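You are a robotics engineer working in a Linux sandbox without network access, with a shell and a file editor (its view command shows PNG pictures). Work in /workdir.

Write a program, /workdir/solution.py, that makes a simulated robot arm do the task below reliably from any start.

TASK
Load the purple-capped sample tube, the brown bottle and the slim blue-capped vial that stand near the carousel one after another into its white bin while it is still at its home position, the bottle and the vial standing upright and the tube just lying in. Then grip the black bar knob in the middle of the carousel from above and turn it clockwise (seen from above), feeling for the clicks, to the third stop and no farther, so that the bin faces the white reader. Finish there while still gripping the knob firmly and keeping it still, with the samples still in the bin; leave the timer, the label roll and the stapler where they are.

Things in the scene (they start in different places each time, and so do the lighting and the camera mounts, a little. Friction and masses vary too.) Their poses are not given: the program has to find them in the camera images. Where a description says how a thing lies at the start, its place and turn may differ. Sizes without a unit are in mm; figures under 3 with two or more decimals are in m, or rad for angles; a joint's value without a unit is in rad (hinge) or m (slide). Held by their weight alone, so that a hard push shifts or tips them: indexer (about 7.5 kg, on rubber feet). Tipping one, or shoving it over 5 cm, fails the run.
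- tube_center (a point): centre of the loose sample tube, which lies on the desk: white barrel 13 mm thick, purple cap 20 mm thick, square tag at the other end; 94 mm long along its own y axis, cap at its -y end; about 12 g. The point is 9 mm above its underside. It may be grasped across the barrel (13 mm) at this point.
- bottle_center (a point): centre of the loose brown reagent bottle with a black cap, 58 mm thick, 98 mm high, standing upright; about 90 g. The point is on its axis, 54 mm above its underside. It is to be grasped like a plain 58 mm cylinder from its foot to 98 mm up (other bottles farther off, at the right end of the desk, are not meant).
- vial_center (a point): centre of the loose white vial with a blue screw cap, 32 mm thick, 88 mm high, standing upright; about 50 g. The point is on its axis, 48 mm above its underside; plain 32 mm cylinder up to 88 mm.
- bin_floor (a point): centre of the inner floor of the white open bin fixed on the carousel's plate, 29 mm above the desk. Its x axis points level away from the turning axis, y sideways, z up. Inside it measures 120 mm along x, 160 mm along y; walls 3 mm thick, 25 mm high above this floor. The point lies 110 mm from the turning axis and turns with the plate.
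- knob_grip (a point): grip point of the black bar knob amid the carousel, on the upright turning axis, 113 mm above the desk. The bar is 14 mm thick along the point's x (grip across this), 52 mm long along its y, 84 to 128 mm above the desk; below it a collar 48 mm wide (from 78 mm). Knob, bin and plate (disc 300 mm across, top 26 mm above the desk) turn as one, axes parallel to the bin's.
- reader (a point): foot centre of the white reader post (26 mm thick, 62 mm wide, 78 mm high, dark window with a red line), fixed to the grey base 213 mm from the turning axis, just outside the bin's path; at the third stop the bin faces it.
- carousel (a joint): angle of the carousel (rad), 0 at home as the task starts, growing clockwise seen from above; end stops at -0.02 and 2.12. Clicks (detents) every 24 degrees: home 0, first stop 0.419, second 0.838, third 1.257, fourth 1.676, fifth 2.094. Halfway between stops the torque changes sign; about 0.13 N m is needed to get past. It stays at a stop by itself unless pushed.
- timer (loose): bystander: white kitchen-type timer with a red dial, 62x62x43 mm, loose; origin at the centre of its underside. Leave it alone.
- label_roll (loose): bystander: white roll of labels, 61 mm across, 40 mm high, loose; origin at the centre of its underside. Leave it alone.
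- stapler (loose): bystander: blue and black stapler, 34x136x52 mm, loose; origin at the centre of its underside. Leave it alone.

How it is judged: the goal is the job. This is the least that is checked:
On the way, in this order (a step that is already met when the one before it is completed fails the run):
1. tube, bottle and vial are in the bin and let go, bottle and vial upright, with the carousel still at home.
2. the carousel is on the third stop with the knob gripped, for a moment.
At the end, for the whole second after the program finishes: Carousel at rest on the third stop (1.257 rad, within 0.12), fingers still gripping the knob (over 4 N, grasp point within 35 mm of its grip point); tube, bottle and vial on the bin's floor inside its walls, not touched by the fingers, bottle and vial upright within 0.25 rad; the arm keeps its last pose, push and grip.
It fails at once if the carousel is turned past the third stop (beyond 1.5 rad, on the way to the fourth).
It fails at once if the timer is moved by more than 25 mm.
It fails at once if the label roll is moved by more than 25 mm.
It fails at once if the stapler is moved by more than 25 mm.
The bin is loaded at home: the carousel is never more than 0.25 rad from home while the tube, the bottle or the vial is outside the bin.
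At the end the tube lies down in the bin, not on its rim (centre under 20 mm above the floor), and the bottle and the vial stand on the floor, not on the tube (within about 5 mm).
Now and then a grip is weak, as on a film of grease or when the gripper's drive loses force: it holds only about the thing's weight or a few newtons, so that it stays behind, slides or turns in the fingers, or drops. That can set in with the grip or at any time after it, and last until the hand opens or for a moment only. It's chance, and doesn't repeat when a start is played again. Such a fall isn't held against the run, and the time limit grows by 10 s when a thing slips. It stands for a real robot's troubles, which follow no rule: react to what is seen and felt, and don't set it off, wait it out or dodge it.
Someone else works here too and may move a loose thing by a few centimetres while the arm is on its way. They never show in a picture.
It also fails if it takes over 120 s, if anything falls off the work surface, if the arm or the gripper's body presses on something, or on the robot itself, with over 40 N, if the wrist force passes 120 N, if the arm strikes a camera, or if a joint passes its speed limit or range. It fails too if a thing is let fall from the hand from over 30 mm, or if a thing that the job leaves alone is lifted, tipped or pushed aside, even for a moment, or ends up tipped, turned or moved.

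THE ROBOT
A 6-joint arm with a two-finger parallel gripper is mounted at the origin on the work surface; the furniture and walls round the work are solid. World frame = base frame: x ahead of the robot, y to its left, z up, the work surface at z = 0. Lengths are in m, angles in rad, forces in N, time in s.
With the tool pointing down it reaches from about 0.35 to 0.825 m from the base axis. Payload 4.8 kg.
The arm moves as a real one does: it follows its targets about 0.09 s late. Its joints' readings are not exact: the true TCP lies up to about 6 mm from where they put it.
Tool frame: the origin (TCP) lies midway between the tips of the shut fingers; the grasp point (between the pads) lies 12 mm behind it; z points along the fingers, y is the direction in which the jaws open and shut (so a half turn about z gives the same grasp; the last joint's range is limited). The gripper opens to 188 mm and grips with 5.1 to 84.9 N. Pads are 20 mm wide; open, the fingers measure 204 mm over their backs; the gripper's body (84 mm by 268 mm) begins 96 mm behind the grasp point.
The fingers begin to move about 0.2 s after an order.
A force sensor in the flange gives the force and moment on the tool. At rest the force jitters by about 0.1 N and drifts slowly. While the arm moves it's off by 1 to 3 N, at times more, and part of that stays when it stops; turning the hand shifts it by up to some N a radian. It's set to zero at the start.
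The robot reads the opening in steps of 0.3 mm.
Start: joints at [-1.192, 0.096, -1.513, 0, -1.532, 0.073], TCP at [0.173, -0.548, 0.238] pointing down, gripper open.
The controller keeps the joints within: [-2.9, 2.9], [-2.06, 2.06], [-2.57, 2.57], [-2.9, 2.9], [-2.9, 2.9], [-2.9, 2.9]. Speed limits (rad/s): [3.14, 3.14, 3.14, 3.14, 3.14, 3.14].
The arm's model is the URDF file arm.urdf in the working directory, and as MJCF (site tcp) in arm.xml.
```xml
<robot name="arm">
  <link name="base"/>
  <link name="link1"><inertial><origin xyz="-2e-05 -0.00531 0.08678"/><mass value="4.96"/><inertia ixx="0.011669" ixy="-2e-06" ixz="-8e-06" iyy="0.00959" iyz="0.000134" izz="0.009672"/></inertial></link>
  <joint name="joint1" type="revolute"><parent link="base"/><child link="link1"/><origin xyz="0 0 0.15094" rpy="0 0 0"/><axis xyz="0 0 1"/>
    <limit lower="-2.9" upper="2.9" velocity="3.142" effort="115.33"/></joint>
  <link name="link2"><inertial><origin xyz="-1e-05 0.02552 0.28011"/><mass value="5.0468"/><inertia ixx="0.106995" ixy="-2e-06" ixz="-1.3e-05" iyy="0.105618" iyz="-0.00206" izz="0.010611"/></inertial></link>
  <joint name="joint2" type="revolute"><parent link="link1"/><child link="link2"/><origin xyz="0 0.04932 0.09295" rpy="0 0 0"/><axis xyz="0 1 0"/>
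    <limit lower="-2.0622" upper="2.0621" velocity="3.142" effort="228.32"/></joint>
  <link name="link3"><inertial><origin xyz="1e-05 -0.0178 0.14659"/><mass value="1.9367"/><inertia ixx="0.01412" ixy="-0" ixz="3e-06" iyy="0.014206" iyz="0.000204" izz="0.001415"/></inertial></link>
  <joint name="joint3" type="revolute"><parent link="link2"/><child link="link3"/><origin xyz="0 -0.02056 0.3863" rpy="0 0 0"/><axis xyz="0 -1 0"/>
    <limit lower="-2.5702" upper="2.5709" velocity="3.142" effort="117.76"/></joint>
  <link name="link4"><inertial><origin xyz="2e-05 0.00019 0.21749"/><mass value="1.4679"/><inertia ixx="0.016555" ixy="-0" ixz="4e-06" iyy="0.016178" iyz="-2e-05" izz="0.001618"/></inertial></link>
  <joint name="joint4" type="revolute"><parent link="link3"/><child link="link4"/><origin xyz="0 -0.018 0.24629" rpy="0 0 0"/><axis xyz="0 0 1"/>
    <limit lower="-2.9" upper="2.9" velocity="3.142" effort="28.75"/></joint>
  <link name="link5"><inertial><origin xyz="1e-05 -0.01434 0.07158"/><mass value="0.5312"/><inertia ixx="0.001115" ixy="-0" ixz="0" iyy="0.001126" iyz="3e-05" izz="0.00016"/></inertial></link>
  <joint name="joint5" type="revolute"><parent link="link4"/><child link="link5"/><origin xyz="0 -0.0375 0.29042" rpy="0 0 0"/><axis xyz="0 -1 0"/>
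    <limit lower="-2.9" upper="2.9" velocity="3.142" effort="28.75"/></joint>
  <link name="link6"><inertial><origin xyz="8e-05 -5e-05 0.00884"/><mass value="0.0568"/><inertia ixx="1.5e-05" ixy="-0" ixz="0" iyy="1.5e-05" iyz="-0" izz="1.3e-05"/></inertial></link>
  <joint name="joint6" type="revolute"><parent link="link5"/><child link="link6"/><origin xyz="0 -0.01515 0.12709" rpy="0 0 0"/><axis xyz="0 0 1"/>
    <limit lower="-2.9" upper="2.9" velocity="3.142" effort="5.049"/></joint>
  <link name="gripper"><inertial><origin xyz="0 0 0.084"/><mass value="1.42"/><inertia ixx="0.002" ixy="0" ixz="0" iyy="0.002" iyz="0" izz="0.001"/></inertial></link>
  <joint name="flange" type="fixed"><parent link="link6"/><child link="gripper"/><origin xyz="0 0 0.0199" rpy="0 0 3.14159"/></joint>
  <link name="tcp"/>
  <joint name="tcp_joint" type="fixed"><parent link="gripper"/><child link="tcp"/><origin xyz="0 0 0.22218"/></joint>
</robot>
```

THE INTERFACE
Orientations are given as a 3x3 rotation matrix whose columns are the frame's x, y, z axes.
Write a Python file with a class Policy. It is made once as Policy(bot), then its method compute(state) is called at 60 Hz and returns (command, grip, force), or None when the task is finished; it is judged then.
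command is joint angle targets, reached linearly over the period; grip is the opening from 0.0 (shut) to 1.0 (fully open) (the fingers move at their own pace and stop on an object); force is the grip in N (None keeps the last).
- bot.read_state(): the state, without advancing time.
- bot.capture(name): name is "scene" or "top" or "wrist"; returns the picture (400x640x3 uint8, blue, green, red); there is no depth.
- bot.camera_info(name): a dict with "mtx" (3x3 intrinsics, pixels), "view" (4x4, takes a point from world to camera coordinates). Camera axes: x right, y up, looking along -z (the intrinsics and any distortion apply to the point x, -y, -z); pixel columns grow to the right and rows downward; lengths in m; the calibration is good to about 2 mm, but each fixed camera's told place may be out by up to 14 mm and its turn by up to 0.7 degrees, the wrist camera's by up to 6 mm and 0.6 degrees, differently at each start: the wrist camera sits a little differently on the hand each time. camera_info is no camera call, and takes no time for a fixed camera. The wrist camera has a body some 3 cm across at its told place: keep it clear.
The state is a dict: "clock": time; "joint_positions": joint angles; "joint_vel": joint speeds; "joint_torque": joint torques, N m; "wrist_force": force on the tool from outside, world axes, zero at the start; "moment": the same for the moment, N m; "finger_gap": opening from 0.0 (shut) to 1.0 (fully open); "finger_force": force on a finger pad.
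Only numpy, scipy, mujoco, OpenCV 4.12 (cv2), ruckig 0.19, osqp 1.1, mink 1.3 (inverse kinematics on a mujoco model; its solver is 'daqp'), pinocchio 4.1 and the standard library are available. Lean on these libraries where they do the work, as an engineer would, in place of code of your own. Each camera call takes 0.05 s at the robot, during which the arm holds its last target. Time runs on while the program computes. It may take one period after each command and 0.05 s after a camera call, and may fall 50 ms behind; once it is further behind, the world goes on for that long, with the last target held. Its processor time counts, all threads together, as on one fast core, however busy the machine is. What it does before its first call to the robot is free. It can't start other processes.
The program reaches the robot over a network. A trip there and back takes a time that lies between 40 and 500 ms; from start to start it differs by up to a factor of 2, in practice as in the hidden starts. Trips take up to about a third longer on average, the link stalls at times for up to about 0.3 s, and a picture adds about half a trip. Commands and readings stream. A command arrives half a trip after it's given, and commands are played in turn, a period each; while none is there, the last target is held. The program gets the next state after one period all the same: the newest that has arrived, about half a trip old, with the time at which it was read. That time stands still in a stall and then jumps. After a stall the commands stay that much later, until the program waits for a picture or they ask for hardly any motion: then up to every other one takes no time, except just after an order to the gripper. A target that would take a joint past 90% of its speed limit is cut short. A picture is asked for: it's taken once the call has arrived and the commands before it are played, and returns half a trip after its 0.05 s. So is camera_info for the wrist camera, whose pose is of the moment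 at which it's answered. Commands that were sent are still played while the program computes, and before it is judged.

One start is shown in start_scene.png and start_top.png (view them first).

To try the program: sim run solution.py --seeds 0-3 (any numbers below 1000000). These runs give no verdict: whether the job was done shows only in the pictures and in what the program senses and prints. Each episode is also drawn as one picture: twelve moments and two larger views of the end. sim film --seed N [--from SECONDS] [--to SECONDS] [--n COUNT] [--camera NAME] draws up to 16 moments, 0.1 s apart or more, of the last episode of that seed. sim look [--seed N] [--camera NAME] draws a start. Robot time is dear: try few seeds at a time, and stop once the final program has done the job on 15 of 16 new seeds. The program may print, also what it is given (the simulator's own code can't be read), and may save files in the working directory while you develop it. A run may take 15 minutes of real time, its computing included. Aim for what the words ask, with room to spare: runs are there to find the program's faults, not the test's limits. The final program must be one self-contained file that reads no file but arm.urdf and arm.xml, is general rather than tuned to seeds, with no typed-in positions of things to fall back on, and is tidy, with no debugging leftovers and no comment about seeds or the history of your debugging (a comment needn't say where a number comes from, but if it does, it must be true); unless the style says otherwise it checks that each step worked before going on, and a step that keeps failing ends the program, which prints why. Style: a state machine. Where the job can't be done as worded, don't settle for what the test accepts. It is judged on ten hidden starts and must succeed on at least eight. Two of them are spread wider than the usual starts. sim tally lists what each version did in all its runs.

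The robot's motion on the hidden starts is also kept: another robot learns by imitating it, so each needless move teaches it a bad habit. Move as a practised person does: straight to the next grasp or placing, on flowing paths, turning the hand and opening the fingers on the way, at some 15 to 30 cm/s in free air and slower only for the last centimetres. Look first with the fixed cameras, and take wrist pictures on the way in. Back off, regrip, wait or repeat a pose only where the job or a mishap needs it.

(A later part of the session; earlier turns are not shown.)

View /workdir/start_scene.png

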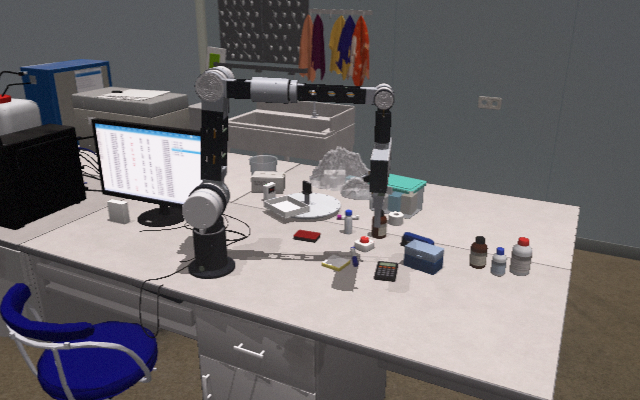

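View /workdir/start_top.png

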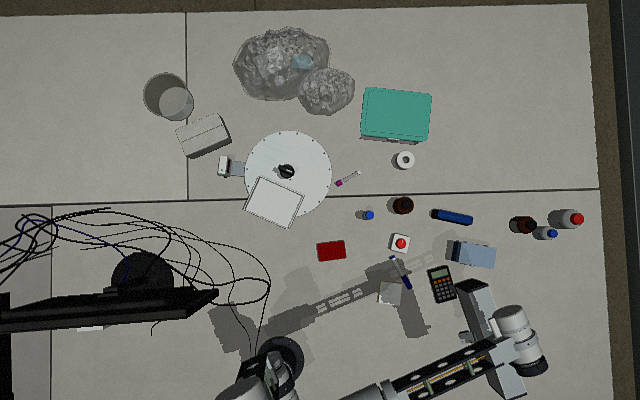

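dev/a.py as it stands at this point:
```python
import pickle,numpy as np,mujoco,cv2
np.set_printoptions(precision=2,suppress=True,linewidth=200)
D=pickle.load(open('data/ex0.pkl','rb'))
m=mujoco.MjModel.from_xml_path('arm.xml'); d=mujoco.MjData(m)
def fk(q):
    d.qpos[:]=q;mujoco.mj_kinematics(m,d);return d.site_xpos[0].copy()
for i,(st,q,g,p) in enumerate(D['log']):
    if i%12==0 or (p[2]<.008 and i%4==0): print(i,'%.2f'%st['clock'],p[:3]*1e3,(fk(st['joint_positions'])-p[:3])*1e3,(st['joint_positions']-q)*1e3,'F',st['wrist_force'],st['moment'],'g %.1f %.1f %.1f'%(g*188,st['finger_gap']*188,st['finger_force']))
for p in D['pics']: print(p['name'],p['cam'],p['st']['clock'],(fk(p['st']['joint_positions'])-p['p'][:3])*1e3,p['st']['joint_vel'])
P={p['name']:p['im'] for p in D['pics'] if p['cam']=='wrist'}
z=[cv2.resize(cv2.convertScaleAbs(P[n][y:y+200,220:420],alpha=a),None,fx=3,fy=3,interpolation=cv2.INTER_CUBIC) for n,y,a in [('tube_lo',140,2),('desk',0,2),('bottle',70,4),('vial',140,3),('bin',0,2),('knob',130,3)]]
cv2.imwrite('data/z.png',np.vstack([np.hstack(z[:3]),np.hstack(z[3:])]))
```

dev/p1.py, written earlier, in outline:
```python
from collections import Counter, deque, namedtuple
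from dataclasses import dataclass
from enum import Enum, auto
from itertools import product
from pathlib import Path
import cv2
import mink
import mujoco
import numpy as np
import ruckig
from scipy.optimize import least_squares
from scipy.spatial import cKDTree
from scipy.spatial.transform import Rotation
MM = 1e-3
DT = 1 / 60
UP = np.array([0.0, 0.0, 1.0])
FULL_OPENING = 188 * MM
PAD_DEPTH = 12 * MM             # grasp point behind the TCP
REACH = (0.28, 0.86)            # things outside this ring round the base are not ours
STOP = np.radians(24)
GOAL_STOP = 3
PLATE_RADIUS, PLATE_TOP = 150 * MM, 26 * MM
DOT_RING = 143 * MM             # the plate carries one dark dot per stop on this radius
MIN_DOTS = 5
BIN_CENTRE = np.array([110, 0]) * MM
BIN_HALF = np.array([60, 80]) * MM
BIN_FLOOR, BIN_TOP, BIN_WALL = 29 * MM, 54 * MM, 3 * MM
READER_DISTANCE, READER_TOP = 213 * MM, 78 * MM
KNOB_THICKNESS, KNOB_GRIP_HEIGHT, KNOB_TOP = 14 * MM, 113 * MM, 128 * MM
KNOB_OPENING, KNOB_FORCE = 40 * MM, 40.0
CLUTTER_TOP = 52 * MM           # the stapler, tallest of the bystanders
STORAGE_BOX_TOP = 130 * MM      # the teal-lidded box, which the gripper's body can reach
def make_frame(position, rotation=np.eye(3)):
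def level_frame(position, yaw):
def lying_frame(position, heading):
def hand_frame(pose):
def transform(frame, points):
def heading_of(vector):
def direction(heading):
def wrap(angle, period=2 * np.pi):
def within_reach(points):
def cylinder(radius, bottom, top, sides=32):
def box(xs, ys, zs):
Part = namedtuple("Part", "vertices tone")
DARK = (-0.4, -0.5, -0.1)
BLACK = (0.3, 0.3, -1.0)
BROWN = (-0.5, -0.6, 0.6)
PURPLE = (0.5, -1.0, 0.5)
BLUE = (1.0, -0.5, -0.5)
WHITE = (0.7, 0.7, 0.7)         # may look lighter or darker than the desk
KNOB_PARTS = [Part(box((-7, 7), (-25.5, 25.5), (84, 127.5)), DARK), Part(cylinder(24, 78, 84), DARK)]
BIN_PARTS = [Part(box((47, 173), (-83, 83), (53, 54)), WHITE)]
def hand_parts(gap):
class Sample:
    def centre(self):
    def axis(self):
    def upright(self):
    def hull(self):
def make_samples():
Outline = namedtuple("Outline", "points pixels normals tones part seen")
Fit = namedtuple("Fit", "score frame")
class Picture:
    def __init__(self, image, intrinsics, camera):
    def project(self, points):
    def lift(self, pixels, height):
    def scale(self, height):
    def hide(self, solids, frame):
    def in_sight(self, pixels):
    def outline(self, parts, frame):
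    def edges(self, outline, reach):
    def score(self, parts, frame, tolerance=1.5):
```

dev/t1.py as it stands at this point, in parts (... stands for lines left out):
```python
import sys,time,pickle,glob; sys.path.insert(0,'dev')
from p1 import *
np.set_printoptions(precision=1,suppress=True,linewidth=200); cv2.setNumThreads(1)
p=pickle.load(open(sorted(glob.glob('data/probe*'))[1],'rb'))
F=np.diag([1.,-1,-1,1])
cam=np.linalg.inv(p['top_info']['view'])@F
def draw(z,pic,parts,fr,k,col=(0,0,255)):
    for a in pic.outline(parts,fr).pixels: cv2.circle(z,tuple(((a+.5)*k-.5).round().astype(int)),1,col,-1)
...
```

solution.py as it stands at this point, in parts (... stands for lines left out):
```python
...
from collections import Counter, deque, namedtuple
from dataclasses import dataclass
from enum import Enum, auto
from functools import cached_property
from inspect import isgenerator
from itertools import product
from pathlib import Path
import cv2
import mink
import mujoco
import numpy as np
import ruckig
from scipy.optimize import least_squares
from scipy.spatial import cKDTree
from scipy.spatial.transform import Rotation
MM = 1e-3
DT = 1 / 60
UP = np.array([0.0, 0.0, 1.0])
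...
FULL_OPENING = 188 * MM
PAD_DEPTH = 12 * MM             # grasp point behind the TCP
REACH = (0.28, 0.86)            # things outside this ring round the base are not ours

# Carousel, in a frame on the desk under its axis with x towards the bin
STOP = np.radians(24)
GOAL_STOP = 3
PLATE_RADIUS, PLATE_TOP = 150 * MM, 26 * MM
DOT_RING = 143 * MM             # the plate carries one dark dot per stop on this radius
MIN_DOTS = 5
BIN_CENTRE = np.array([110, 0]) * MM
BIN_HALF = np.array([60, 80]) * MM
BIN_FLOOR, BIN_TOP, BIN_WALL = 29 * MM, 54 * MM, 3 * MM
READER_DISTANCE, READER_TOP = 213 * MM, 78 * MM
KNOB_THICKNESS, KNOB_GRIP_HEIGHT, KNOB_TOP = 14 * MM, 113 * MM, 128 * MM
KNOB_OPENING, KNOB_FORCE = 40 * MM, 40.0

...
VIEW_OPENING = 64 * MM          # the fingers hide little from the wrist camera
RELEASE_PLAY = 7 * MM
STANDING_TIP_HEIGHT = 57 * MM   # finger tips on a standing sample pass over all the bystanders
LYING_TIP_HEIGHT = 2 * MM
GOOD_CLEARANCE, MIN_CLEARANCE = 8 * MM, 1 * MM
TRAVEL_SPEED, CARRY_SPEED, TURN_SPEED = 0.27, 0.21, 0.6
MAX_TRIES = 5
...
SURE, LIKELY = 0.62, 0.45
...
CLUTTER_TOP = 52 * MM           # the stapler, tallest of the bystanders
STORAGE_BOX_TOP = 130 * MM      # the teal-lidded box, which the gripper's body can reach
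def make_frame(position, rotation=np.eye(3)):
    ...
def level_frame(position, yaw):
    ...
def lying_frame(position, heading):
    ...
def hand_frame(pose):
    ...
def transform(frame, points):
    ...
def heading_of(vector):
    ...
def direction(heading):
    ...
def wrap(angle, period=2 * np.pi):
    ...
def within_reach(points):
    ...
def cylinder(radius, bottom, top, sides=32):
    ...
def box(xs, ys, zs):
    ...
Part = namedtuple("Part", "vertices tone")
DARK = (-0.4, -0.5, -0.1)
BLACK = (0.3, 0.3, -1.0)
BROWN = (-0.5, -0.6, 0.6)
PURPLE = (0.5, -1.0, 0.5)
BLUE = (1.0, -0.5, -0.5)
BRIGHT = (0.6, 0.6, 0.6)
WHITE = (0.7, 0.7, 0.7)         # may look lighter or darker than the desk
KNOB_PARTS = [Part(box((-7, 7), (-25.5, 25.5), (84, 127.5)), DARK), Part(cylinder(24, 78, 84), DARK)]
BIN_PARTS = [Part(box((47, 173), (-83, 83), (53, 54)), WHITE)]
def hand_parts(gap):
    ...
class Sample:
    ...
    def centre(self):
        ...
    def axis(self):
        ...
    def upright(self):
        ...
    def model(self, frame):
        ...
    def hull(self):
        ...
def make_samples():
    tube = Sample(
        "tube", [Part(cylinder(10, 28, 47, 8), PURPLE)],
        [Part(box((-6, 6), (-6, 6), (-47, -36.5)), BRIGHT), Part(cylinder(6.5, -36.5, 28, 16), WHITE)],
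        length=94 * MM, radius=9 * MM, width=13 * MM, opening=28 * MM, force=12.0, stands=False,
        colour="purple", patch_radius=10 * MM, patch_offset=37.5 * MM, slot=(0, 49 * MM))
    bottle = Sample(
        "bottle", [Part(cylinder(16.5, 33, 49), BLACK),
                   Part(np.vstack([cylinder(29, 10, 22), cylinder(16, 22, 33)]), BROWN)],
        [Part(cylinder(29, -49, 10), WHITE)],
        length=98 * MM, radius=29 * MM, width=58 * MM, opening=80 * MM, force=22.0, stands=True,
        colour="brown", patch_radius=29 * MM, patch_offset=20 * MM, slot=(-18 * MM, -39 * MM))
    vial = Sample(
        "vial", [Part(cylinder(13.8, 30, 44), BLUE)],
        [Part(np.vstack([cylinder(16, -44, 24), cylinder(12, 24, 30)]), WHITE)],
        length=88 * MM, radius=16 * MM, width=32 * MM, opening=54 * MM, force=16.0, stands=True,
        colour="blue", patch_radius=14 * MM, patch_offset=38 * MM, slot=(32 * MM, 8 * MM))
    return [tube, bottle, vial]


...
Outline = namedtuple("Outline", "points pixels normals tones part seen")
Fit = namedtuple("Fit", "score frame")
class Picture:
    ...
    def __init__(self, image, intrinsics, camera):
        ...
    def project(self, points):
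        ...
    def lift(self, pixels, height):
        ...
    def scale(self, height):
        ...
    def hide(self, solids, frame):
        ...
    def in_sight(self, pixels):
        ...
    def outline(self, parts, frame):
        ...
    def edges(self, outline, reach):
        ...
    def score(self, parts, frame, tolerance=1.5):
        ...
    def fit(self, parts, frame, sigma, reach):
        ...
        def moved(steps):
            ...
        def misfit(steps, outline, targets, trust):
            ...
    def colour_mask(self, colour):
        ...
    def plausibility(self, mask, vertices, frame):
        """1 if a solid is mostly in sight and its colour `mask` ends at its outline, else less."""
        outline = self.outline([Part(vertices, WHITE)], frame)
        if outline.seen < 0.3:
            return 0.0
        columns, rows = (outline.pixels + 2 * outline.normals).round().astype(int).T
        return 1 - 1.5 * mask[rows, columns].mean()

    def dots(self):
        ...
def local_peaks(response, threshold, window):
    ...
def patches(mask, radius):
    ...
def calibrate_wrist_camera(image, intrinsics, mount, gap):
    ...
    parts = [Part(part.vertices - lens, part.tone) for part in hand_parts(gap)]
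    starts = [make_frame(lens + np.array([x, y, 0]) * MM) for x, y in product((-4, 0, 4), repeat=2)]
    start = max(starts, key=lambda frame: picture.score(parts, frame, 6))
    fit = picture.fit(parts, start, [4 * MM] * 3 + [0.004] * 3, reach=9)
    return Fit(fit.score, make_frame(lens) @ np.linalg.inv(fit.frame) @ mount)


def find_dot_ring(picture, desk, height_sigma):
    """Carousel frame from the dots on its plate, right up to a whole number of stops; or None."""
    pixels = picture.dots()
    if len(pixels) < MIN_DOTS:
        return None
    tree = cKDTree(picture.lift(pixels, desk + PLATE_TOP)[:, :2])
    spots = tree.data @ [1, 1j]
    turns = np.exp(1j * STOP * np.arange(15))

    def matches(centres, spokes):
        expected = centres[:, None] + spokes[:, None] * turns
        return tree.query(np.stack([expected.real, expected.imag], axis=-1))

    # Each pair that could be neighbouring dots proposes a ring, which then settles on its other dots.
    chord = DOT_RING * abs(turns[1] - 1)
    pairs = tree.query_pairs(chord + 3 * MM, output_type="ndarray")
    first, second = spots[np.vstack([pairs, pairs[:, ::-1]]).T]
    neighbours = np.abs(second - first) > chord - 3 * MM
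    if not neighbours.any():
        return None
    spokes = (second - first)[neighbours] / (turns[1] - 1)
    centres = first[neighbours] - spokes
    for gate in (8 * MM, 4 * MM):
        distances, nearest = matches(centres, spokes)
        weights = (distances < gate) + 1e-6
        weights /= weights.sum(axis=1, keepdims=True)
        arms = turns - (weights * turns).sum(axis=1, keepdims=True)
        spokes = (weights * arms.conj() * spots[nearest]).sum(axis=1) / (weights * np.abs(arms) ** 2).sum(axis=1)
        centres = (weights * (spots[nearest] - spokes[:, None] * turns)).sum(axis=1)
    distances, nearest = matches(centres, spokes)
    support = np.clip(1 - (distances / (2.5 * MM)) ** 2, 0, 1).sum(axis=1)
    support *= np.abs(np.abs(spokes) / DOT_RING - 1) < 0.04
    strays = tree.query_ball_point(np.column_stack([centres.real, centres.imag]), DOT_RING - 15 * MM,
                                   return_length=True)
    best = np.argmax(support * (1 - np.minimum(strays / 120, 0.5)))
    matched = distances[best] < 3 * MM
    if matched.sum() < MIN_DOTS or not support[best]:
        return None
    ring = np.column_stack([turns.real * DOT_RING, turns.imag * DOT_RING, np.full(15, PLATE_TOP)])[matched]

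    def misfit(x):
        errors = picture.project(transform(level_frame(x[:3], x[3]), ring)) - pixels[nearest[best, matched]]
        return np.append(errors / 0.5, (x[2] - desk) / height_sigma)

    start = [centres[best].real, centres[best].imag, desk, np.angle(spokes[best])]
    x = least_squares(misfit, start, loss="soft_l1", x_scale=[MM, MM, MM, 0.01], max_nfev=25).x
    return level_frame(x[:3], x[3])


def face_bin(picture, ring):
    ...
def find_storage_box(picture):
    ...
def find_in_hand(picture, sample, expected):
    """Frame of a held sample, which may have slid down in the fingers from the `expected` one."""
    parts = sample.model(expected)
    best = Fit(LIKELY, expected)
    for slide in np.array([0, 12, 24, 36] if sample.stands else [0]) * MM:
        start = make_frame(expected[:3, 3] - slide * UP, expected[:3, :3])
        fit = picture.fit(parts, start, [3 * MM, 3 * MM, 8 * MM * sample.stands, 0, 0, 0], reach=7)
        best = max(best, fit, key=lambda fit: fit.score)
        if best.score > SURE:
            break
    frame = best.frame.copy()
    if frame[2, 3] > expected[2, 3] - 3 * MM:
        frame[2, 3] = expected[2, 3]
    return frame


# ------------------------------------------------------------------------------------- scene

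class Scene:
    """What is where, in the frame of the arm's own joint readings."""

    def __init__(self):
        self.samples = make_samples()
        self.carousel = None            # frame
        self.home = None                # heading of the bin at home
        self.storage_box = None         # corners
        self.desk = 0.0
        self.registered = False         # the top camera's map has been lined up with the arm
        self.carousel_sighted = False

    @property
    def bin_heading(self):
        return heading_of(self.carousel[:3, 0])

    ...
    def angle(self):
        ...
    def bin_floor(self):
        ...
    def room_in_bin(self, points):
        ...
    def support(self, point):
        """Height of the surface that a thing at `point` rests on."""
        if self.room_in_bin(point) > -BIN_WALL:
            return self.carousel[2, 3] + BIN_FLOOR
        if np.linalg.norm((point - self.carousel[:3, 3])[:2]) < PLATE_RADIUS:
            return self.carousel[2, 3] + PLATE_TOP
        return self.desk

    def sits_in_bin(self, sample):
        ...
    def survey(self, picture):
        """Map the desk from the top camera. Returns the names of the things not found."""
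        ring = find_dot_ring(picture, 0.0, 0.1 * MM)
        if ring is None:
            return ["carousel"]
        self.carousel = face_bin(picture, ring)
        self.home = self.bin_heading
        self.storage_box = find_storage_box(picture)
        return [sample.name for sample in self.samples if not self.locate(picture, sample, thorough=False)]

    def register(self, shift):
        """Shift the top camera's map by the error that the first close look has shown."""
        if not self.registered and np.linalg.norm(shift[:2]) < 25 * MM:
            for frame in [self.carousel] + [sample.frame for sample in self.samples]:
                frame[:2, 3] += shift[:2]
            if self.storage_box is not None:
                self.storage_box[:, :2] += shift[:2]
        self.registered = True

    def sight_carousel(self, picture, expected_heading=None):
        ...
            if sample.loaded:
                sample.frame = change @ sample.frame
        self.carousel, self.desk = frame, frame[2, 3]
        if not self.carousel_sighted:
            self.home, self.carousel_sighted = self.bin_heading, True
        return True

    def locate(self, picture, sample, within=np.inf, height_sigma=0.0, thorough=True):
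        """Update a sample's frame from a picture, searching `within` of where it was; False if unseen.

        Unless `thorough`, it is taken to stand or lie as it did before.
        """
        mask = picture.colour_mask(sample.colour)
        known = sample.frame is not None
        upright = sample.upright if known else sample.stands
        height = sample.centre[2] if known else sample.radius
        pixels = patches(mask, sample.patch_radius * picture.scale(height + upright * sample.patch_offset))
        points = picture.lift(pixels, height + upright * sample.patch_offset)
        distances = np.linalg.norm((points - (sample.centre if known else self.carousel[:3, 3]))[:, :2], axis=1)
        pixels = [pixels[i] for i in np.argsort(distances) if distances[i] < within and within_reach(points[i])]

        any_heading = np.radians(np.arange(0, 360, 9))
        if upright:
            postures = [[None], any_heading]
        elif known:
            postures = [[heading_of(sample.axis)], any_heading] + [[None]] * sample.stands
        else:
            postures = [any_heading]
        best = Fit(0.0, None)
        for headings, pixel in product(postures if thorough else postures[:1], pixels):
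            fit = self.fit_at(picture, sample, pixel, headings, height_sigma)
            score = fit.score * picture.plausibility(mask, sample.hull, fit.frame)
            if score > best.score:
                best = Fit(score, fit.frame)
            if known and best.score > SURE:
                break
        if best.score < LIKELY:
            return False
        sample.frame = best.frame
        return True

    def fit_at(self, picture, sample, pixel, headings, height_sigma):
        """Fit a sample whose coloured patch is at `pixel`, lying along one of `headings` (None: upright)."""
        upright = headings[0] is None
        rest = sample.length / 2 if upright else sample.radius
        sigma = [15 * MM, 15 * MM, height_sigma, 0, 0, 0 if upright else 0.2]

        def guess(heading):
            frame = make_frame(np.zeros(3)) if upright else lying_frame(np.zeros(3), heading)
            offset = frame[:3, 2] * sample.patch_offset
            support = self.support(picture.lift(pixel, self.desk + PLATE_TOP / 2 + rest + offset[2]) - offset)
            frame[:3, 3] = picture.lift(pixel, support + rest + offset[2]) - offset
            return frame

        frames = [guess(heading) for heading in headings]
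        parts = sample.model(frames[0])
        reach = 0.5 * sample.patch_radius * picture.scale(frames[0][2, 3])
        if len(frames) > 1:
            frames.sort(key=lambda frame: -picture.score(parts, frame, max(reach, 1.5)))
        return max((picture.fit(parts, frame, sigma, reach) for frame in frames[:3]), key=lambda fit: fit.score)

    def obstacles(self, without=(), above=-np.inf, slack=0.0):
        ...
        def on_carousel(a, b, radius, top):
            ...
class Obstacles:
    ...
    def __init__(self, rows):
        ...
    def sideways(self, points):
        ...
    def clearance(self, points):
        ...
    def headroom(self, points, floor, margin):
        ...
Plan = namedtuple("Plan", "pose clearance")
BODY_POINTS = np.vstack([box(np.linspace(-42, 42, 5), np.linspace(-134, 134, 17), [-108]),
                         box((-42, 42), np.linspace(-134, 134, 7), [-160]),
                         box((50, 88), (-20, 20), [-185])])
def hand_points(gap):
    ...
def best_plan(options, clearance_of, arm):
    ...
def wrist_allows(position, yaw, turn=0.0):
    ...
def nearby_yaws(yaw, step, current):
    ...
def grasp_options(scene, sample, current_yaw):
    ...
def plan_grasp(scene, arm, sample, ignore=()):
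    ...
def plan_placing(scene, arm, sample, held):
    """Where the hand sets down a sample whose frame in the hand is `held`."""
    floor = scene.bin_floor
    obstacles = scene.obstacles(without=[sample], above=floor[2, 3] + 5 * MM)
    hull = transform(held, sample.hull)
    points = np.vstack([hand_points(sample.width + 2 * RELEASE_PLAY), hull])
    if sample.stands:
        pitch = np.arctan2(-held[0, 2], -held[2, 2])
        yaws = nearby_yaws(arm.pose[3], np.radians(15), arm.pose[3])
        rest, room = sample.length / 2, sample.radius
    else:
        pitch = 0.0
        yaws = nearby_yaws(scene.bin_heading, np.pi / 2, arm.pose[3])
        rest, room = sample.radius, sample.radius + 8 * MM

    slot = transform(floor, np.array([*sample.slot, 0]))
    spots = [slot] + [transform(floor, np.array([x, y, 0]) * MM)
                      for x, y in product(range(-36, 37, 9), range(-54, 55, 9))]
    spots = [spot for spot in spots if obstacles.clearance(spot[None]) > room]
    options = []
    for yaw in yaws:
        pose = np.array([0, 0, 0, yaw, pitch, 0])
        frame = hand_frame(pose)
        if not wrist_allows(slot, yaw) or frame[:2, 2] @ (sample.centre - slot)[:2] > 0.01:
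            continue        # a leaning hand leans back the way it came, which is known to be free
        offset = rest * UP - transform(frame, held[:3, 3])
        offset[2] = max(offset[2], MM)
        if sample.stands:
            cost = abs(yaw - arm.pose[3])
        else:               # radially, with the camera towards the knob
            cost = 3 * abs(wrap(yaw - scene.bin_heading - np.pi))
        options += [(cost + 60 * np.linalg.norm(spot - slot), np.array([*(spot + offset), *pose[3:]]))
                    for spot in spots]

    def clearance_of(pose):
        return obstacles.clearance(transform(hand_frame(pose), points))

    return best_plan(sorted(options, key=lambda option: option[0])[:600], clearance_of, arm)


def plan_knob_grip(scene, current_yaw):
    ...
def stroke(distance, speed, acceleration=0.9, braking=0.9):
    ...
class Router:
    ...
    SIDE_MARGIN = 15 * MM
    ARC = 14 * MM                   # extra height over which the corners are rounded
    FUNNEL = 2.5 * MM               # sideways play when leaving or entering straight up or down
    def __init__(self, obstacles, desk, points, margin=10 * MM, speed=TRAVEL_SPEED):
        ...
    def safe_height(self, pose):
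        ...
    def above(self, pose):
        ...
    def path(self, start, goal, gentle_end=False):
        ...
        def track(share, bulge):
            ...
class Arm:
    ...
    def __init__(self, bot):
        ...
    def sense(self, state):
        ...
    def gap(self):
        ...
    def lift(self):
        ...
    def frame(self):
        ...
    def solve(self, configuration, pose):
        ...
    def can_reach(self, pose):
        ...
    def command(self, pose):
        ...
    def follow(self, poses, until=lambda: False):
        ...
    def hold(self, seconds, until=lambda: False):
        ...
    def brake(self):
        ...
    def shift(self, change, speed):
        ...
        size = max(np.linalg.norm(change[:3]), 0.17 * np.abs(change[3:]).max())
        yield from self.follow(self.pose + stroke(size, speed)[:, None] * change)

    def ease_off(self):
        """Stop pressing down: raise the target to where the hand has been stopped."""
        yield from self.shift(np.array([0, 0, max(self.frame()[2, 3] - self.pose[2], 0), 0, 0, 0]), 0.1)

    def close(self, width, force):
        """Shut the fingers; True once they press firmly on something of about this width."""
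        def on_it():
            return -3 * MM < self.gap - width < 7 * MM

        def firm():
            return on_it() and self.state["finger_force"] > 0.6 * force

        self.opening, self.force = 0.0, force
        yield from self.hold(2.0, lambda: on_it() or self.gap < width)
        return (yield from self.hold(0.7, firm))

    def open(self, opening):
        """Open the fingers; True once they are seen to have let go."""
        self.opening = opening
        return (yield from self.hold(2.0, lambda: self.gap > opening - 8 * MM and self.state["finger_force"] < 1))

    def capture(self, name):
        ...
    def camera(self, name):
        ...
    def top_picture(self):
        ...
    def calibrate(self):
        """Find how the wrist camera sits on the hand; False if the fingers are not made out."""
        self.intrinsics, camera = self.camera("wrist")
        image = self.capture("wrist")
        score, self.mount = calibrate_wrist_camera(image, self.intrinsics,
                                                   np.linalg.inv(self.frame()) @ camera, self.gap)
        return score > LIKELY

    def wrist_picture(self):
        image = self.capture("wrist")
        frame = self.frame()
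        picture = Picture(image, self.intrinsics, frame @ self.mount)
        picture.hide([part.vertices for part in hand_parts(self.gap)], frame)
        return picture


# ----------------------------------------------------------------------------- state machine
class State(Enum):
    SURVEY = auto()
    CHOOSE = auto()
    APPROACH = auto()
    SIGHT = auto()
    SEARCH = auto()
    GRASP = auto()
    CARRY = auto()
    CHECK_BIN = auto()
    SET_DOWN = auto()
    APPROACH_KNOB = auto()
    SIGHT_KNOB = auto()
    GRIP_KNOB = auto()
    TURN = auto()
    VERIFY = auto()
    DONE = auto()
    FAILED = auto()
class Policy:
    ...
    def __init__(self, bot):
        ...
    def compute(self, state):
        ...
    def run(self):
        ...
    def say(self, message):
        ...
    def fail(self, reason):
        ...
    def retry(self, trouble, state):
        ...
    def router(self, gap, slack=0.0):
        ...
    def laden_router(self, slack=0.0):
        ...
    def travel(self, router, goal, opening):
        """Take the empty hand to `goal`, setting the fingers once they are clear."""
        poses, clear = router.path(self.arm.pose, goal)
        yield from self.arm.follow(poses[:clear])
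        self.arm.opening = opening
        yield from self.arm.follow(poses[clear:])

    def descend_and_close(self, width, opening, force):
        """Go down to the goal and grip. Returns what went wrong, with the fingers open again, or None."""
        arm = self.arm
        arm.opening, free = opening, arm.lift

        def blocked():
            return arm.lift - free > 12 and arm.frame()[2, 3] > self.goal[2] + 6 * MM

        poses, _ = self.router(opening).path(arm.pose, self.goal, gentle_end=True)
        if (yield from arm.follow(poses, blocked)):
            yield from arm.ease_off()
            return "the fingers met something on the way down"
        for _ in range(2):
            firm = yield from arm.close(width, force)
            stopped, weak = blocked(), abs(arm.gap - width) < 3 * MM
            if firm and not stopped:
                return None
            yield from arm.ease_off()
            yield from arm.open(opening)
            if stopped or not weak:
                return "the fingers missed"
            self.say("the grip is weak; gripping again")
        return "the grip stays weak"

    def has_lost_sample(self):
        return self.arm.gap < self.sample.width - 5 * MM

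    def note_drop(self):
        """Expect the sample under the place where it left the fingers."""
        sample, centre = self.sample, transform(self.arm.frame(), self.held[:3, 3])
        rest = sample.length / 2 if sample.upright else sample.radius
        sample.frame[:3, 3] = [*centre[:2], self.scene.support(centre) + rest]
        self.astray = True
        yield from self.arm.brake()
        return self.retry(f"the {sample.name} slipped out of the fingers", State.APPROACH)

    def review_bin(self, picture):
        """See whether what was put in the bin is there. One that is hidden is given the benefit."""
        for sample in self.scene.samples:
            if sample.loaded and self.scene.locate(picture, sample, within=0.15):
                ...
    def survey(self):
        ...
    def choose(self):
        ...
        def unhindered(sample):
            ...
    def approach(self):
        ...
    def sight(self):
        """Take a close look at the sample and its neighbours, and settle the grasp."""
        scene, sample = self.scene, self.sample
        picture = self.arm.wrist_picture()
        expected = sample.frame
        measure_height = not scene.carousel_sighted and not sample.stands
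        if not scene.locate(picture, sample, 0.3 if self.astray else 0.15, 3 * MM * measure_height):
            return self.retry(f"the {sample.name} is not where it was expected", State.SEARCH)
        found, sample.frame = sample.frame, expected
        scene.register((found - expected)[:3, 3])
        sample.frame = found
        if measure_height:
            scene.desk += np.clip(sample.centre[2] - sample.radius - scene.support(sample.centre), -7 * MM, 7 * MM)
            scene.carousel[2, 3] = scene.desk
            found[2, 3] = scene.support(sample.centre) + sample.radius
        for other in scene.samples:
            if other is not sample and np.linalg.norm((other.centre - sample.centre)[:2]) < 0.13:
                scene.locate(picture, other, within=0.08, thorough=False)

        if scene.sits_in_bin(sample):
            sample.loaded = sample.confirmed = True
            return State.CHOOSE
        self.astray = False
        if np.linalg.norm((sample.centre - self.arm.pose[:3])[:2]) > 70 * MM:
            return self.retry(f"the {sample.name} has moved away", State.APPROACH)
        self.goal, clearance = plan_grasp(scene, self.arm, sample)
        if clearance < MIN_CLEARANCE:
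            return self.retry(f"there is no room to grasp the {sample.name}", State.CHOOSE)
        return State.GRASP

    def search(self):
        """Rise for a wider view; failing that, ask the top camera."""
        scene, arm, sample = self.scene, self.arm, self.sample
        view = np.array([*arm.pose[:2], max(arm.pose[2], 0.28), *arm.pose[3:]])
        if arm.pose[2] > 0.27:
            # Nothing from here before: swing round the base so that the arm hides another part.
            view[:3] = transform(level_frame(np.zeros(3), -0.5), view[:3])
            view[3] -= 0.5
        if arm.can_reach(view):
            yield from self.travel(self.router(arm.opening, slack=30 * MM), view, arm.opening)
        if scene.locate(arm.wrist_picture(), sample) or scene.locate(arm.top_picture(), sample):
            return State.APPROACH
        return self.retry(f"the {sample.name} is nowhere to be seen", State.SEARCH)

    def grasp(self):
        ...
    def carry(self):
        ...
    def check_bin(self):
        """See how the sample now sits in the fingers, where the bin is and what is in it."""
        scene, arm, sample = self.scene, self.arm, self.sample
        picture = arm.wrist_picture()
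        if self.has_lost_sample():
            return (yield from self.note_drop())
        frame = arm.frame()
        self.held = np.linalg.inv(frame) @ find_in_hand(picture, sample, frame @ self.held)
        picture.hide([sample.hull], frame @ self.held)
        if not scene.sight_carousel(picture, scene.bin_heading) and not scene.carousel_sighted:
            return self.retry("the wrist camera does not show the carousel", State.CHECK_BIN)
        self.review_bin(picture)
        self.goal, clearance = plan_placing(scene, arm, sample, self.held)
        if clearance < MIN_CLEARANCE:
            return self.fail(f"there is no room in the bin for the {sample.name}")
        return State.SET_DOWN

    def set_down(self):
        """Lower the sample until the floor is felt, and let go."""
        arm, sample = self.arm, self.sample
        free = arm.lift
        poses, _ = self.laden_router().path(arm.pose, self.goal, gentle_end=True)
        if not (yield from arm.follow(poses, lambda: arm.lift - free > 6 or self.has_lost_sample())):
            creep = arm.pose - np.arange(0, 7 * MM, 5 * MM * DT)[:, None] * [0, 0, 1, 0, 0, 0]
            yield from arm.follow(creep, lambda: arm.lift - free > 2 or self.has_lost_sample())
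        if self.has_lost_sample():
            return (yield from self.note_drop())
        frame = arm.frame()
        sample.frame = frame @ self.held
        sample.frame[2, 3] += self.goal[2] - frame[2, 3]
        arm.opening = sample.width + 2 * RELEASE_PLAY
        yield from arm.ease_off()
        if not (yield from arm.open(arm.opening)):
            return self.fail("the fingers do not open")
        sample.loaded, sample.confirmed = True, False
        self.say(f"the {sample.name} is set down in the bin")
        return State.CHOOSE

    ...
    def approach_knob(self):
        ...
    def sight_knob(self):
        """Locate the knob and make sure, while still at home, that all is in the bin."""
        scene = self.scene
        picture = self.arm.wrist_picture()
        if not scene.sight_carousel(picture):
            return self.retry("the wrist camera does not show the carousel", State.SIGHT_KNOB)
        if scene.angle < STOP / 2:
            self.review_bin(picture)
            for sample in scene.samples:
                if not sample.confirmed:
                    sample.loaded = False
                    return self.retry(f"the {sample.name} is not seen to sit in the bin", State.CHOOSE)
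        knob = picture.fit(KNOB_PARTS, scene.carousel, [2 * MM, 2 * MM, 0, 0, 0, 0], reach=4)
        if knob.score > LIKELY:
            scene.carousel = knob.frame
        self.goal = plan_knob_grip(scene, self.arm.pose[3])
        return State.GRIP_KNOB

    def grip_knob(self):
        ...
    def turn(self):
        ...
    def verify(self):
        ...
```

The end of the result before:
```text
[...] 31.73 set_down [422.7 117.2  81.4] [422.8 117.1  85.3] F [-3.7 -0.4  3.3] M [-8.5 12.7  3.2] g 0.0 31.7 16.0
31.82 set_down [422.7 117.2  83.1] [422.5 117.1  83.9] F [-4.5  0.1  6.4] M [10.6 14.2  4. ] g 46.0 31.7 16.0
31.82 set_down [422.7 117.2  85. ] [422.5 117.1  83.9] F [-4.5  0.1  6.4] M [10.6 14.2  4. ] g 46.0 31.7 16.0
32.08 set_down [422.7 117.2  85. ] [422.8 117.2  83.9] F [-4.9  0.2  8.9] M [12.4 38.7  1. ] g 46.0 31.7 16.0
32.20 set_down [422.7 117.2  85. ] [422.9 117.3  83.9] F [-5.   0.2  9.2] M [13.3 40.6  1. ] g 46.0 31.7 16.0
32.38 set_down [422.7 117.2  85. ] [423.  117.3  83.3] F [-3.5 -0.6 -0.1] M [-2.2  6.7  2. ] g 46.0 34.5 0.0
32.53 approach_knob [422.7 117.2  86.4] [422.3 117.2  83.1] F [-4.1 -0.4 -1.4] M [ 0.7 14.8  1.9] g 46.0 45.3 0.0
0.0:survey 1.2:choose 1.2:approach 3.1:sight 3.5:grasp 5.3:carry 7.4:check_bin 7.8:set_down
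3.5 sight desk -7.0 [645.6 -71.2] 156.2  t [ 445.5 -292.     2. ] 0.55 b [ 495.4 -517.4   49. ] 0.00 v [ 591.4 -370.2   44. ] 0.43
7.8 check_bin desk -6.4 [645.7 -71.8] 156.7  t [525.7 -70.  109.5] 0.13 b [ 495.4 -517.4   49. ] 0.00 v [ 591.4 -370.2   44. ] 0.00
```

```bash
cd /workdir; cat >> dev/bundle.py <<'E'
print()
def pnp(qq,k,px,free,f=1,rot=np.zeros(3)):
    cam=fk(qq)@D['mount']@make_frame(np.zeros(3),cv2.Rodrigues(rot)[0])
    def r(x):
        w=np.zeros(3);w[:2]=x[4:6] if free else 0
        c=cam@make_frame(np.zeros(3),cv2.Rodrigues(w)[0]);l=(transform(level_frame(x[:3],x[3]),ring[k])-c[:3,3])@c[:3,:3]
        return (l[:,:2]/l[:,2:]*D['K'][0,0]*f+D['K'][:2,2]-px).ravel()
    return least_squares(r,[.543,.043,-.005,2.53,0,0][:4+2*free],loss='soft_l1',f_scale=.3,x_scale=[.001]*3+[.01]*(1+2*free))
for o in obs:
    if len(o[1])<5: continue
    a=pnp(*o,0);b=pnp(*o,1)
    print(o[1],'z%.0f'%(fk(o[0])[2,3]*1e3),a.x[:3]*1e3,np.hypot(*a.fun.reshape(-1,2).T),'| free',b.x[:3]*1e3,np.degrees(b.x[4:]),'%.2f'%np.median(np.abs(b.fun)))
E
python3 dev/bundle.py | tail -16
```

```text

[ 2  3  4 11 12 13] z104 [542.08  43.29  -4.8 ] [0.35 0.12 1.04 0.46 0.44 0.79] | free [546.92  44.96  -3.57] [ 0.53 -0.75] 0.13
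[ 2  3  4 11 12 13] z103 [543.28  42.46  -3.11] [0.62 0.52 0.13 0.96 0.09 0.76] | free [548.27  42.4   -2.27] [ 0.79 -0.54] 0.09
[ 1  2  3  4  5 10 11 12 13] z142 [543.31  42.25  -4.  ] [3.24 0.37 0.2  0.35 0.4  0.62 0.28 1.02 1.03] | free [550.09  42.84  -4.63] [ 0.89 -0.7 ] 0.12
[ 2  3  4 11 12 13 14] z142 [543.51  42.58  -3.97] [0.29 0.13 0.35 0.57 0.34 0.75 5.42] | free [548.15  42.2   -3.36] [ 0.7 -0.4] 0.16
[ 6  7  8  9 10 11 12 13] z105 [542.28  43.62  -7.1 ] [0.78 0.4  0.24 0.58 0.12 0.22 0.19 0.51] | free [548.08  44.02  -6.52] [0.72 0.83] 0.08
[ 3  4  5  6 11 12 13] z100 [544.82  41.69  -2.28] [0.71 0.36 0.37 0.49 0.24 0.24 0.29] | free [547.83  43.19  -1.82] [ 0.36 -0.5 ] 0.06
[ 6  7  8  9 10 11 12 13] z102 [542.98  43.5   -7.17] [1.03 0.35 0.21 0.57 0.31 0.29 0.18 0.36] | free [549.48  43.93  -6.5 ] [0.82 0.92] 0.08
[ 3  4  5  6 10 11 12 13] z101 [542.93  41.12  -5.17] [0.72 0.21 0.43 0.67 0.53 0.33 0.19 0.7 ] | free [547.18  41.82  -4.82] [ 0.63 -0.48] 0.04
[ 6  7  8  9 10 11 12 13] z102 [541.88  44.06  -8.17] [0.89 0.46 0.41 0.73 0.51 0.2  0.2  0.67] | free [549.79  43.68  -7.15] [0.86 1.23] 0.10
[ 1  3  4  5  6 10 11 12 13] z101 [543.19  41.53  -5.02] [2.68 0.42 0.35 0.7  0.38 0.55 0.28 0.24 0.61] | free [546.14  42.58  -4.7 ] [ 0.37 -0.42] 0.14
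[ 7  8  9 10 11 12 13] z101 [542.4   43.59  -7.36] [0.44 0.23 0.17 0.39 0.11 0.15 0.63] | free [547.78  42.8   -6.25] [0.52 0.88] 0.10
[ 3  4  5  6 10 11 12 13] z101 [542.77  41.46  -5.23] [0.79 0.15 0.55 0.44 0.67 0.12 0.18 0.67] | free [546.72  42.1   -4.88] [ 0.58 -0.46] 0.10
[ 6  7  8  9 10 11 12 13] z103 [541.9   43.76  -7.87] [0.93 0.27 0.33 0.47 0.48 0.33 0.07 0.38] | free [547.87  44.91  -7.44] [0.86 0.77] 0.05
[ 1  2  3  4  5 10 11 12 13] z160 [543.47  42.32  -3.49] [5.   0.35 0.23 0.42 0.29 0.75 0.42 0.33 0.59] | free [549.15  43.24  -3.37] [ 0.68 -0.62] 0.11
[ 6  7  8  9 10 11 12 13] z160 [543.19  44.54  -6.36] [1.23 0.23 0.05 0.38 0.34 0.18 0.1  0.37] | free [545.24  40.95  -5.66] [-0.26  0.57] 0.05
```

```bash
cd /workdir; cat > dev/ed.py <<'E'
class Ed:
    def __init__(s,f='solution.py'): s.f=f;s.s=open(f).read()
    def R(s,a,b):
        assert s.s.count(a)==1,(s.s.count(a),a)
        s.s=s.s.replace(a,b)
    def between(s,a,b,new):
        assert s.s.count(a)==1,(s.s.count(a),a)
        i=s.s.index(a);j=s.s.index(b,i+1);s.s=s.s[:i]+new+s.s[j:]
    def save(s): open(s.f,'w').write(s.s)
E
python3 - <<'E'
import sys;sys.path.insert(0,'dev')
from ed import Ed
e=Ed();R=e.R
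R("MIN_DOTS = 5\n","")
R('''def find_dot_ring(picture, desk, height_sigma):
    """Carousel frame from the dots on its plate, right up to a whole number of stops; or None."""
    pixels = picture.dots()
    if len(pixels) < MIN_DOTS:
        return None
    tree = cKDTree(picture.lift(pixels, desk + PLATE_TOP)[:, :2])
''','''def find_dot_ring(picture, near=None):
    """Carousel frame from the dots on its plate, right up to a whole number of stops; or None.

    Given the point `near` which its foot is, fewer dots will do and its height is fitted too.
    """
    desk, height_sigma, fewest = (0.0, 0.1 * MM, 5) if near is None else (near[2], 4 * MM, 3)
    pixels = picture.dots()
    if len(pixels) < fewest:
        return None
    tree = cKDTree(picture.lift(pixels, desk + PLATE_TOP)[:, :2])
''')
R("chord + 3 * MM,","chord + 4 * MM,");R("> chord - 3 * MM","> chord - 4 * MM")
R('''    strays = tree''','''    if near is not None:
        support *= np.clip(1 - (np.abs(centres - near[:2] @ [1, 1j]) / (50 * MM)) ** 2, 0, 1)
    strays = tree''')
R("matched.sum() < MIN_DOTS","matched.sum() < fewest")
R("    for gate in (8 * MM, 4 * MM):","    for gate in (14 * MM, 7 * MM, 3 * MM):")
R("ring = find_dot_ring(picture, 0.0, 0.1 * MM)","ring = find_dot_ring(picture)")
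R("        self.desk = 0.0\n","")
R('''    @property
    def bin_heading''','''    @property
    def desk(self):
        """Height of the desk; the readings put it up to some millimetres off zero."""
        return self.carousel[2, 3]

    @property
    def bin_heading''')
R('''            return self.carousel[2, 3] + BIN_FLOOR''','''            return self.desk + BIN_FLOOR''')
R('''            return self.carousel[2, 3] + PLATE_TOP''','''            return self.desk + PLATE_TOP''')
e.between("    def register(self","    def locate(",'''    def shift(self, change):
        """Move the whole map."""
        for frame in [self.carousel] + [sample.frame for sample in self.samples]:
            frame[:3, 3] += change
        if self.storage_box is not None:
            self.storage_box += change

    def sight_carousel(self, picture, expected_heading=None):
        """Update the carousel's place and turn from a wrist picture; False if it does not show.

        The desk's height is left as it is, so that its error cancels between grasp and placing.
        """
        ring = find_dot_ring(picture, self.carousel[:3, 3])
        if ring is None:
            return False
        if expected_heading is None:
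            ring = face_bin(picture, ring)
        else:
            error = wrap(heading_of(ring[:3, 0]) - expected_heading, STOP)
            if abs(error) > STOP / 4:
                return False
            ring = level_frame(ring[:3, 3], expected_heading + error)
        knob = picture.fit(KNOB_PARTS, ring, [2 * MM, 2 * MM, 2 * MM, 0, 0, 0], reach=4)
        frame = knob.frame if knob.score > LIKELY else ring
        frame[2, 3] = self.desk
        for sample in self.samples:
            if sample.loaded:
                sample.frame = frame @ np.linalg.inv(self.carousel) @ sample.frame
        self.carousel = frame
        if not self.carousel_sighted:
            self.home, self.carousel_sighted = self.bin_heading, True
        return True

''')
e.between("    def locate(","    def fit_at",'''    def find(self, picture, sample, within=np.inf, thorough=True):
        """A sample's frame as fitted to a picture, `within` this of where it was; None if unseen.

        Unless `thorough`, it is taken to stand or lie as it did before.
        """
        known = sample.frame is not None
        upright = sample.upright if known else sample.stands
        place = sample.centre if known else self.carousel[:3, 3]
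        height = self.support(place) + (sample.length / 2 + sample.patch_offset if upright else sample.radius)
        mask = picture.colour_mask(sample.colour)
        pixels = patches(mask, sample.patch_radius * picture.scale(height))
        points = picture.lift(pixels, height)
        distances = np.linalg.norm((points - place)[:, :2], axis=1)
        pixels = [pixels[i] for i in np.argsort(distances) if distances[i] < within and within_reach(points[i])]

        standing, any_heading = [None], np.radians(np.arange(0, 360, 9))
        if upright:
            postures = [standing, any_heading]
        elif known:
            postures = [[heading_of(sample.axis)], any_heading] + [standing] * sample.stands
        else:
            postures = [any_heading]
        best = Fit(LIKELY, None)
        for headings, pixel in product(postures if thorough else postures[:1], pixels):
            fit = self.fit_at(picture, sample, pixel, headings)
            score = fit.score * picture.plausibility(mask, sample.hull, fit.frame)
            if headings is not postures[0]:
                score -= 0.08
            if score > best.score:
                best = Fit(score, fit.frame)
            if known and best.score > SURE:
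                break
        return best.frame

    def locate(self, picture, sample, within=np.inf, thorough=True):
        """Find a sample and update the map; False if unseen."""
        frame = self.find(picture, sample, within, thorough)
        if frame is not None:
            self.put(picture, sample, frame)
        return frame is not None

    def put(self, picture, sample, frame):
        """Enter a fitted frame in the map, slid along the line of sight to rest on its support."""
        sample.frame = frame
        landmark = sample.centre + sample.upright * sample.patch_offset * UP
        error = self.resting_height(sample) - sample.centre[2]
        frame[:3, 3] += picture.lift(picture.project(landmark), landmark[2] + error) - landmark

    def resting_height(self, sample):
        return self.support(sample.centre) + (sample.length / 2 if sample.upright else sample.radius)

''')
R("def fit_at(self, picture, sample, pixel, headings, height_sigma):","def fit_at(self, picture, sample, pixel, headings):")
R("sigma = [15 * MM, 15 * MM, height_sigma, 0, 0, 0 if upright else 0.2]","sigma = [15 * MM, 15 * MM, 5 * MM, 0, 0, 0 if upright else 0.2]")
R("height = self.support(place) + (","height = known * self.support(place) + (")
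R("        return 1 - 1.5 * mask[rows, columns].mean()","        return (1 - 1.5 * mask[rows, columns].mean()) * min(1.0, 0.4 + 0.8 * outline.seen)")
R('''        offset[2] = max(offset[2], MM)
''','''        offset[2] = max(offset[2], LYING_TIP_HEIGHT) + (MM if sample.stands else 3 * MM)
''')
R('''        """Stop pressing down: raise the target to where the hand has been stopped."""
        yield from self.shift(np.array([0, 0, max(self.frame()[2, 3] - self.pose[2], 0), 0, 0, 0]), 0.1)''','''        """Stop pressing down: raise the target to just above where the hand has been stopped."""
        yield from self.shift(np.array([0, 0, max(self.frame()[2, 3] + MM - self.pose[2], 0), 0, 0, 0]), 0.1)''')
R('''    def wrist_picture(self):
''','''    def wrist_picture(self):
        """Generator: lets the arm catch up with its target, then returns the picture."""
        yield from self.hold(0.13)
''')
e.between("    def close(self","    def open(",'''    def pinches(self, width):
        return -3 * MM < self.gap - width < 7 * MM

    def grips(self, width):
        """Whether the fingers press firmly on something of about this width."""
        return self.pinches(width) and self.state["finger_force"] > 0.6 * self.force

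''')
R("self.gap > opening - 8 * MM and self.state[\"finger_force\"] < 1","self.gap > opening - 10 * MM")
e.between("    def descend_and_close","    def has_lost_sample",'''    def descend_and_close(self, width, opening, force):
        """Go down to the goal and grip. Returns what went wrong, with the fingers open again, or None."""
        arm = self.arm
        arm.opening, free = opening, arm.lift

        def pressing():
            return arm.lift - free > 4

        def blocked():
            return arm.lift - free > 10 and arm.frame()[2, 3] > self.goal[2] + 10 * MM

        def shut():
            return arm.gap < width + 7 * MM

        poses, _ = self.router(opening).path(arm.pose, self.goal, gentle_end=True)
        if (yield from arm.follow(poses, blocked)):
            yield from arm.ease_off()
            return "the fingers met something on the way down"
        for _ in range(2):
            arm.opening, arm.force = 0.0, force
            yield from arm.hold(2.0, lambda: shut() or pressing())
            stopped = blocked()
            if pressing():
                yield from arm.ease_off()
                yield from arm.hold(1.0, lambda: shut() or stopped)
            if not stopped and (yield from arm.hold(0.6, lambda: arm.grips(width))):
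                return None
            weak = arm.pinches(width) and not stopped
            yield from arm.open(opening)
            if not weak:
                return "the fingers missed"
            self.say("the grip is weak; gripping again")
        return "the grip stays weak"

''')
R('''        rest = sample.length / 2 if sample.upright else sample.radius
        sample.frame[:3, 3] = [*centre[:2], self.scene.support(centre) + rest]
''','''        sample.frame[:2, 3] = centre[:2]
        sample.frame[2, 3] = self.scene.resting_height(sample)
''')
e.between("        picture = self.arm.wrist_picture()\n        expected","        for other in scene.samples",'''        picture = yield from self.arm.wrist_picture()
        found = scene.find(picture, sample, within=0.3 if self.astray else 0.15)
        if found is None:
            return self.retry(f"the {sample.name} is not where it was expected", State.SEARCH)
        error = (found - sample.frame)[:3, 3]
        if not scene.registered and np.linalg.norm(error[:2]) < 25 * MM:
            scene.shift(error * [1, 1, 0])      # so little is the top camera's error, and common to all
        scene.registered = True
        if not sample.stands and not scene.levelled:
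            scene.shift(np.clip(error[2], -7 * MM, 7 * MM) * UP)    # the tube's length gives the range
            scene.levelled = True
        scene.put(picture, sample, found)
''')
R("        self.carousel_sighted = False\n","        self.levelled = False           # the desk's height has been measured\n        self.carousel_sighted = False\n")
R("        if scene.locate(arm.wrist_picture(), sample) or","        picture = yield from arm.wrist_picture()\n        if scene.locate(picture, sample) or")
R("        picture = arm.wrist_picture()\n        if self.has","        picture = yield from arm.wrist_picture()\n        if self.has")
e.between("        if not (yield from arm.follow(poses, lambda: arm.lift - free > 6","        if not (yield from arm.open(arm.opening",'''        landed = yield from arm.follow(poses, lambda: arm.lift - free > 6 or self.has_lost_sample())
        if sample.stands and not landed:
            creep = arm.pose - np.arange(0, 8 * MM, 5 * MM * DT)[:, None] * [0, 0, 1, 0, 0, 0]
            landed = yield from arm.follow(creep, lambda: arm.lift - free > 2 or self.has_lost_sample())
        if self.has_lost_sample():
            return (yield from self.note_drop())
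        sample.frame = hand_frame(self.goal) @ self.held
        sample.frame[2, 3] = self.scene.resting_height(sample)
        arm.opening = sample.width + 2 * RELEASE_PLAY
        if landed:
            yield from arm.ease_off()
''')
R("        picture = self.arm.wrist_picture()\n        if not scene.sight_c","        picture = yield from self.arm.wrist_picture()\n        if not scene.sight_c")
R('''        knob = picture.fit(KNOB_PARTS, scene.carousel, [2 * MM, 2 * MM, 0, 0, 0, 0], reach=4)
        if knob.score > LIKELY:
            scene.carousel = knob.frame
''','')
R("        picture = self.arm.wrist_picture()\n        self.scene.sight","        picture = yield from self.arm.wrist_picture()\n        self.scene.sight")
R("cylinder(16.5, 33, 49), BLACK","cylinder(16.5, 36, 55), BLACK")
e.save()
E
sed -i 's/sys.path.insert(0,.dev.)/sys.path.insert(0,".")/; s/from p1 import/from solution import/' dev/t1.py
OMP_NUM_THREADS=1 python3 dev/offline.py 25 27 && time sim run dev/wrap.py --seeds 1-3
```

```text
25 [] survey 0.37
   tube   [-1.92  0.    0.28] cl   7 | 2.5s z235 v0.28 q0.8 | 1.4s z76 v0.15 q1.0 | 2.2s z112 v0.21 q1.1 | 1.0s z112 v0.15 q0.3 | yaw -0.57 cl 9 [ 0. 49. 12.] 0.02 0.02
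   bottle [-0.57  0.    0.  ] cl 137 | 2.0s z122 v0.29 q0.5 | 0.9s z122 v0.14 q0.2 | 3.0s z145 v0.21 q0.4 | 0.9s z145 v0.13 q0.2 | yaw -0.57 cl 13 [-18. -39.  50.] 0.01 0.02
   vial   [-0.57  0.    0.  ] cl 111 | 2.2s z152 v0.27 q0.6 | 0.9s z112 v0.13 q0.3 | 2.4s z145 v0.21 q0.5 | 0.9s z145 v0.13 q0.3 | yaw -0.57 cl 12 [32.  8. 45.] 0.02 0.02
26 [] survey 0.35
   tube   [-1.52  0.    0.  ] cl 116 | 1.6s z235 v0.30 q0.7 | 1.0s z76 v0.15 q0.3 | 3.2s z124 v0.22 q0.4 | 1.0s z109 v0.15 q0.3 | yaw -0.58 cl 10 [ 0. 49. 12.] 0.01 0.03
   bottle [-0.58  0.    0.  ] cl  77 | 1.6s z122 v0.28 q0.6 | 0.9s z122 v0.14 q0.3 | 2.5s z145 v0.21 q0.4 | 0.9s z145 v0.13 q0.2 | yaw -0.58 cl 13 [-18. -39.  50.] 0.01 0.03
   vial   [-0.58  0.    0.  ] cl  31 | 1.9s z152 v0.27 q0.5 | 0.9s z112 v0.13 q0.2 | 2.3s z162 v0.22 q0.4 | 0.9s z145 v0.13 q0.3 | yaw -0.58 cl 12 [32.  8. 45.] 0.02 0.02
seed 1: ran (38.32 s, 0.97 s of it while the program computed)
  peaks (forces smoothed over 0.04 s; joint_speed as a share of its limit): {'wrist_N': 12.05, 'joint_speed': 0.54}
  printed:
    [  9.5 s] the tube is set down in the bin
    [ 19.9 s] the bottle is set down in the bin
    [ 28.9 s] the vial is set down in the bin
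    [ 36.7 s] angle 1.241 [(np.True_, np.True_), (np.True_, np.True_), (np.True_, np.True_)]
    saved 1799222296720
seed 2: ran (40.88 s, 1.29 s of it while the program computed)
  peaks (forces smoothed over 0.04 s; joint_speed as a share of its limit): {'wrist_N': 11.44, 'joint_speed': 0.57}; upsets: ['tube was moved 19 mm at 3.7 s']
  printed:
    [ 11.4 s] the tube is set down in the bin
    [ 22.1 s] the bottle is set down in the bin
    [ 31.0 s] the vial is set down in the bin
    [ 39.1 s] angle 1.246 [(np.True_, np.True_), (np.True_, np.True_), (np.True_, np.True_)]
    saved 1799222295374
seed 3: ran (39.18 s, 1.04 s of it while the program computed)
  peaks (forces smoothed over 0.04 s; joint_speed as a share of its limit): {'wrist_N': 17.77, 'joint_speed': 0.57}; upsets: ['tube was moved 25 mm at 2.6 s']
  printed:
    [ 10.7 s] the tube is set down in the bin
    [ 20.0 s] the bottle is set down in the bin
    [ 29.5 s] the vial is set down in the bin
    [ 37.4 s] angle 1.246 [(np.True_, np.True_), (np.True_, np.True_), (np.True_, np.True_)]
    saved 1799222297385
seed 1 drawn, picture: /workdir/pics/film_8_1.png
seed 2 drawn, picture: /workdir/pics/film_8_2.png
seed 3 drawn, picture: /workdir/pics/film_8_3.png
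3 run

real	1m30.729s
user	0m0.044s
sys	0m0.009s
```

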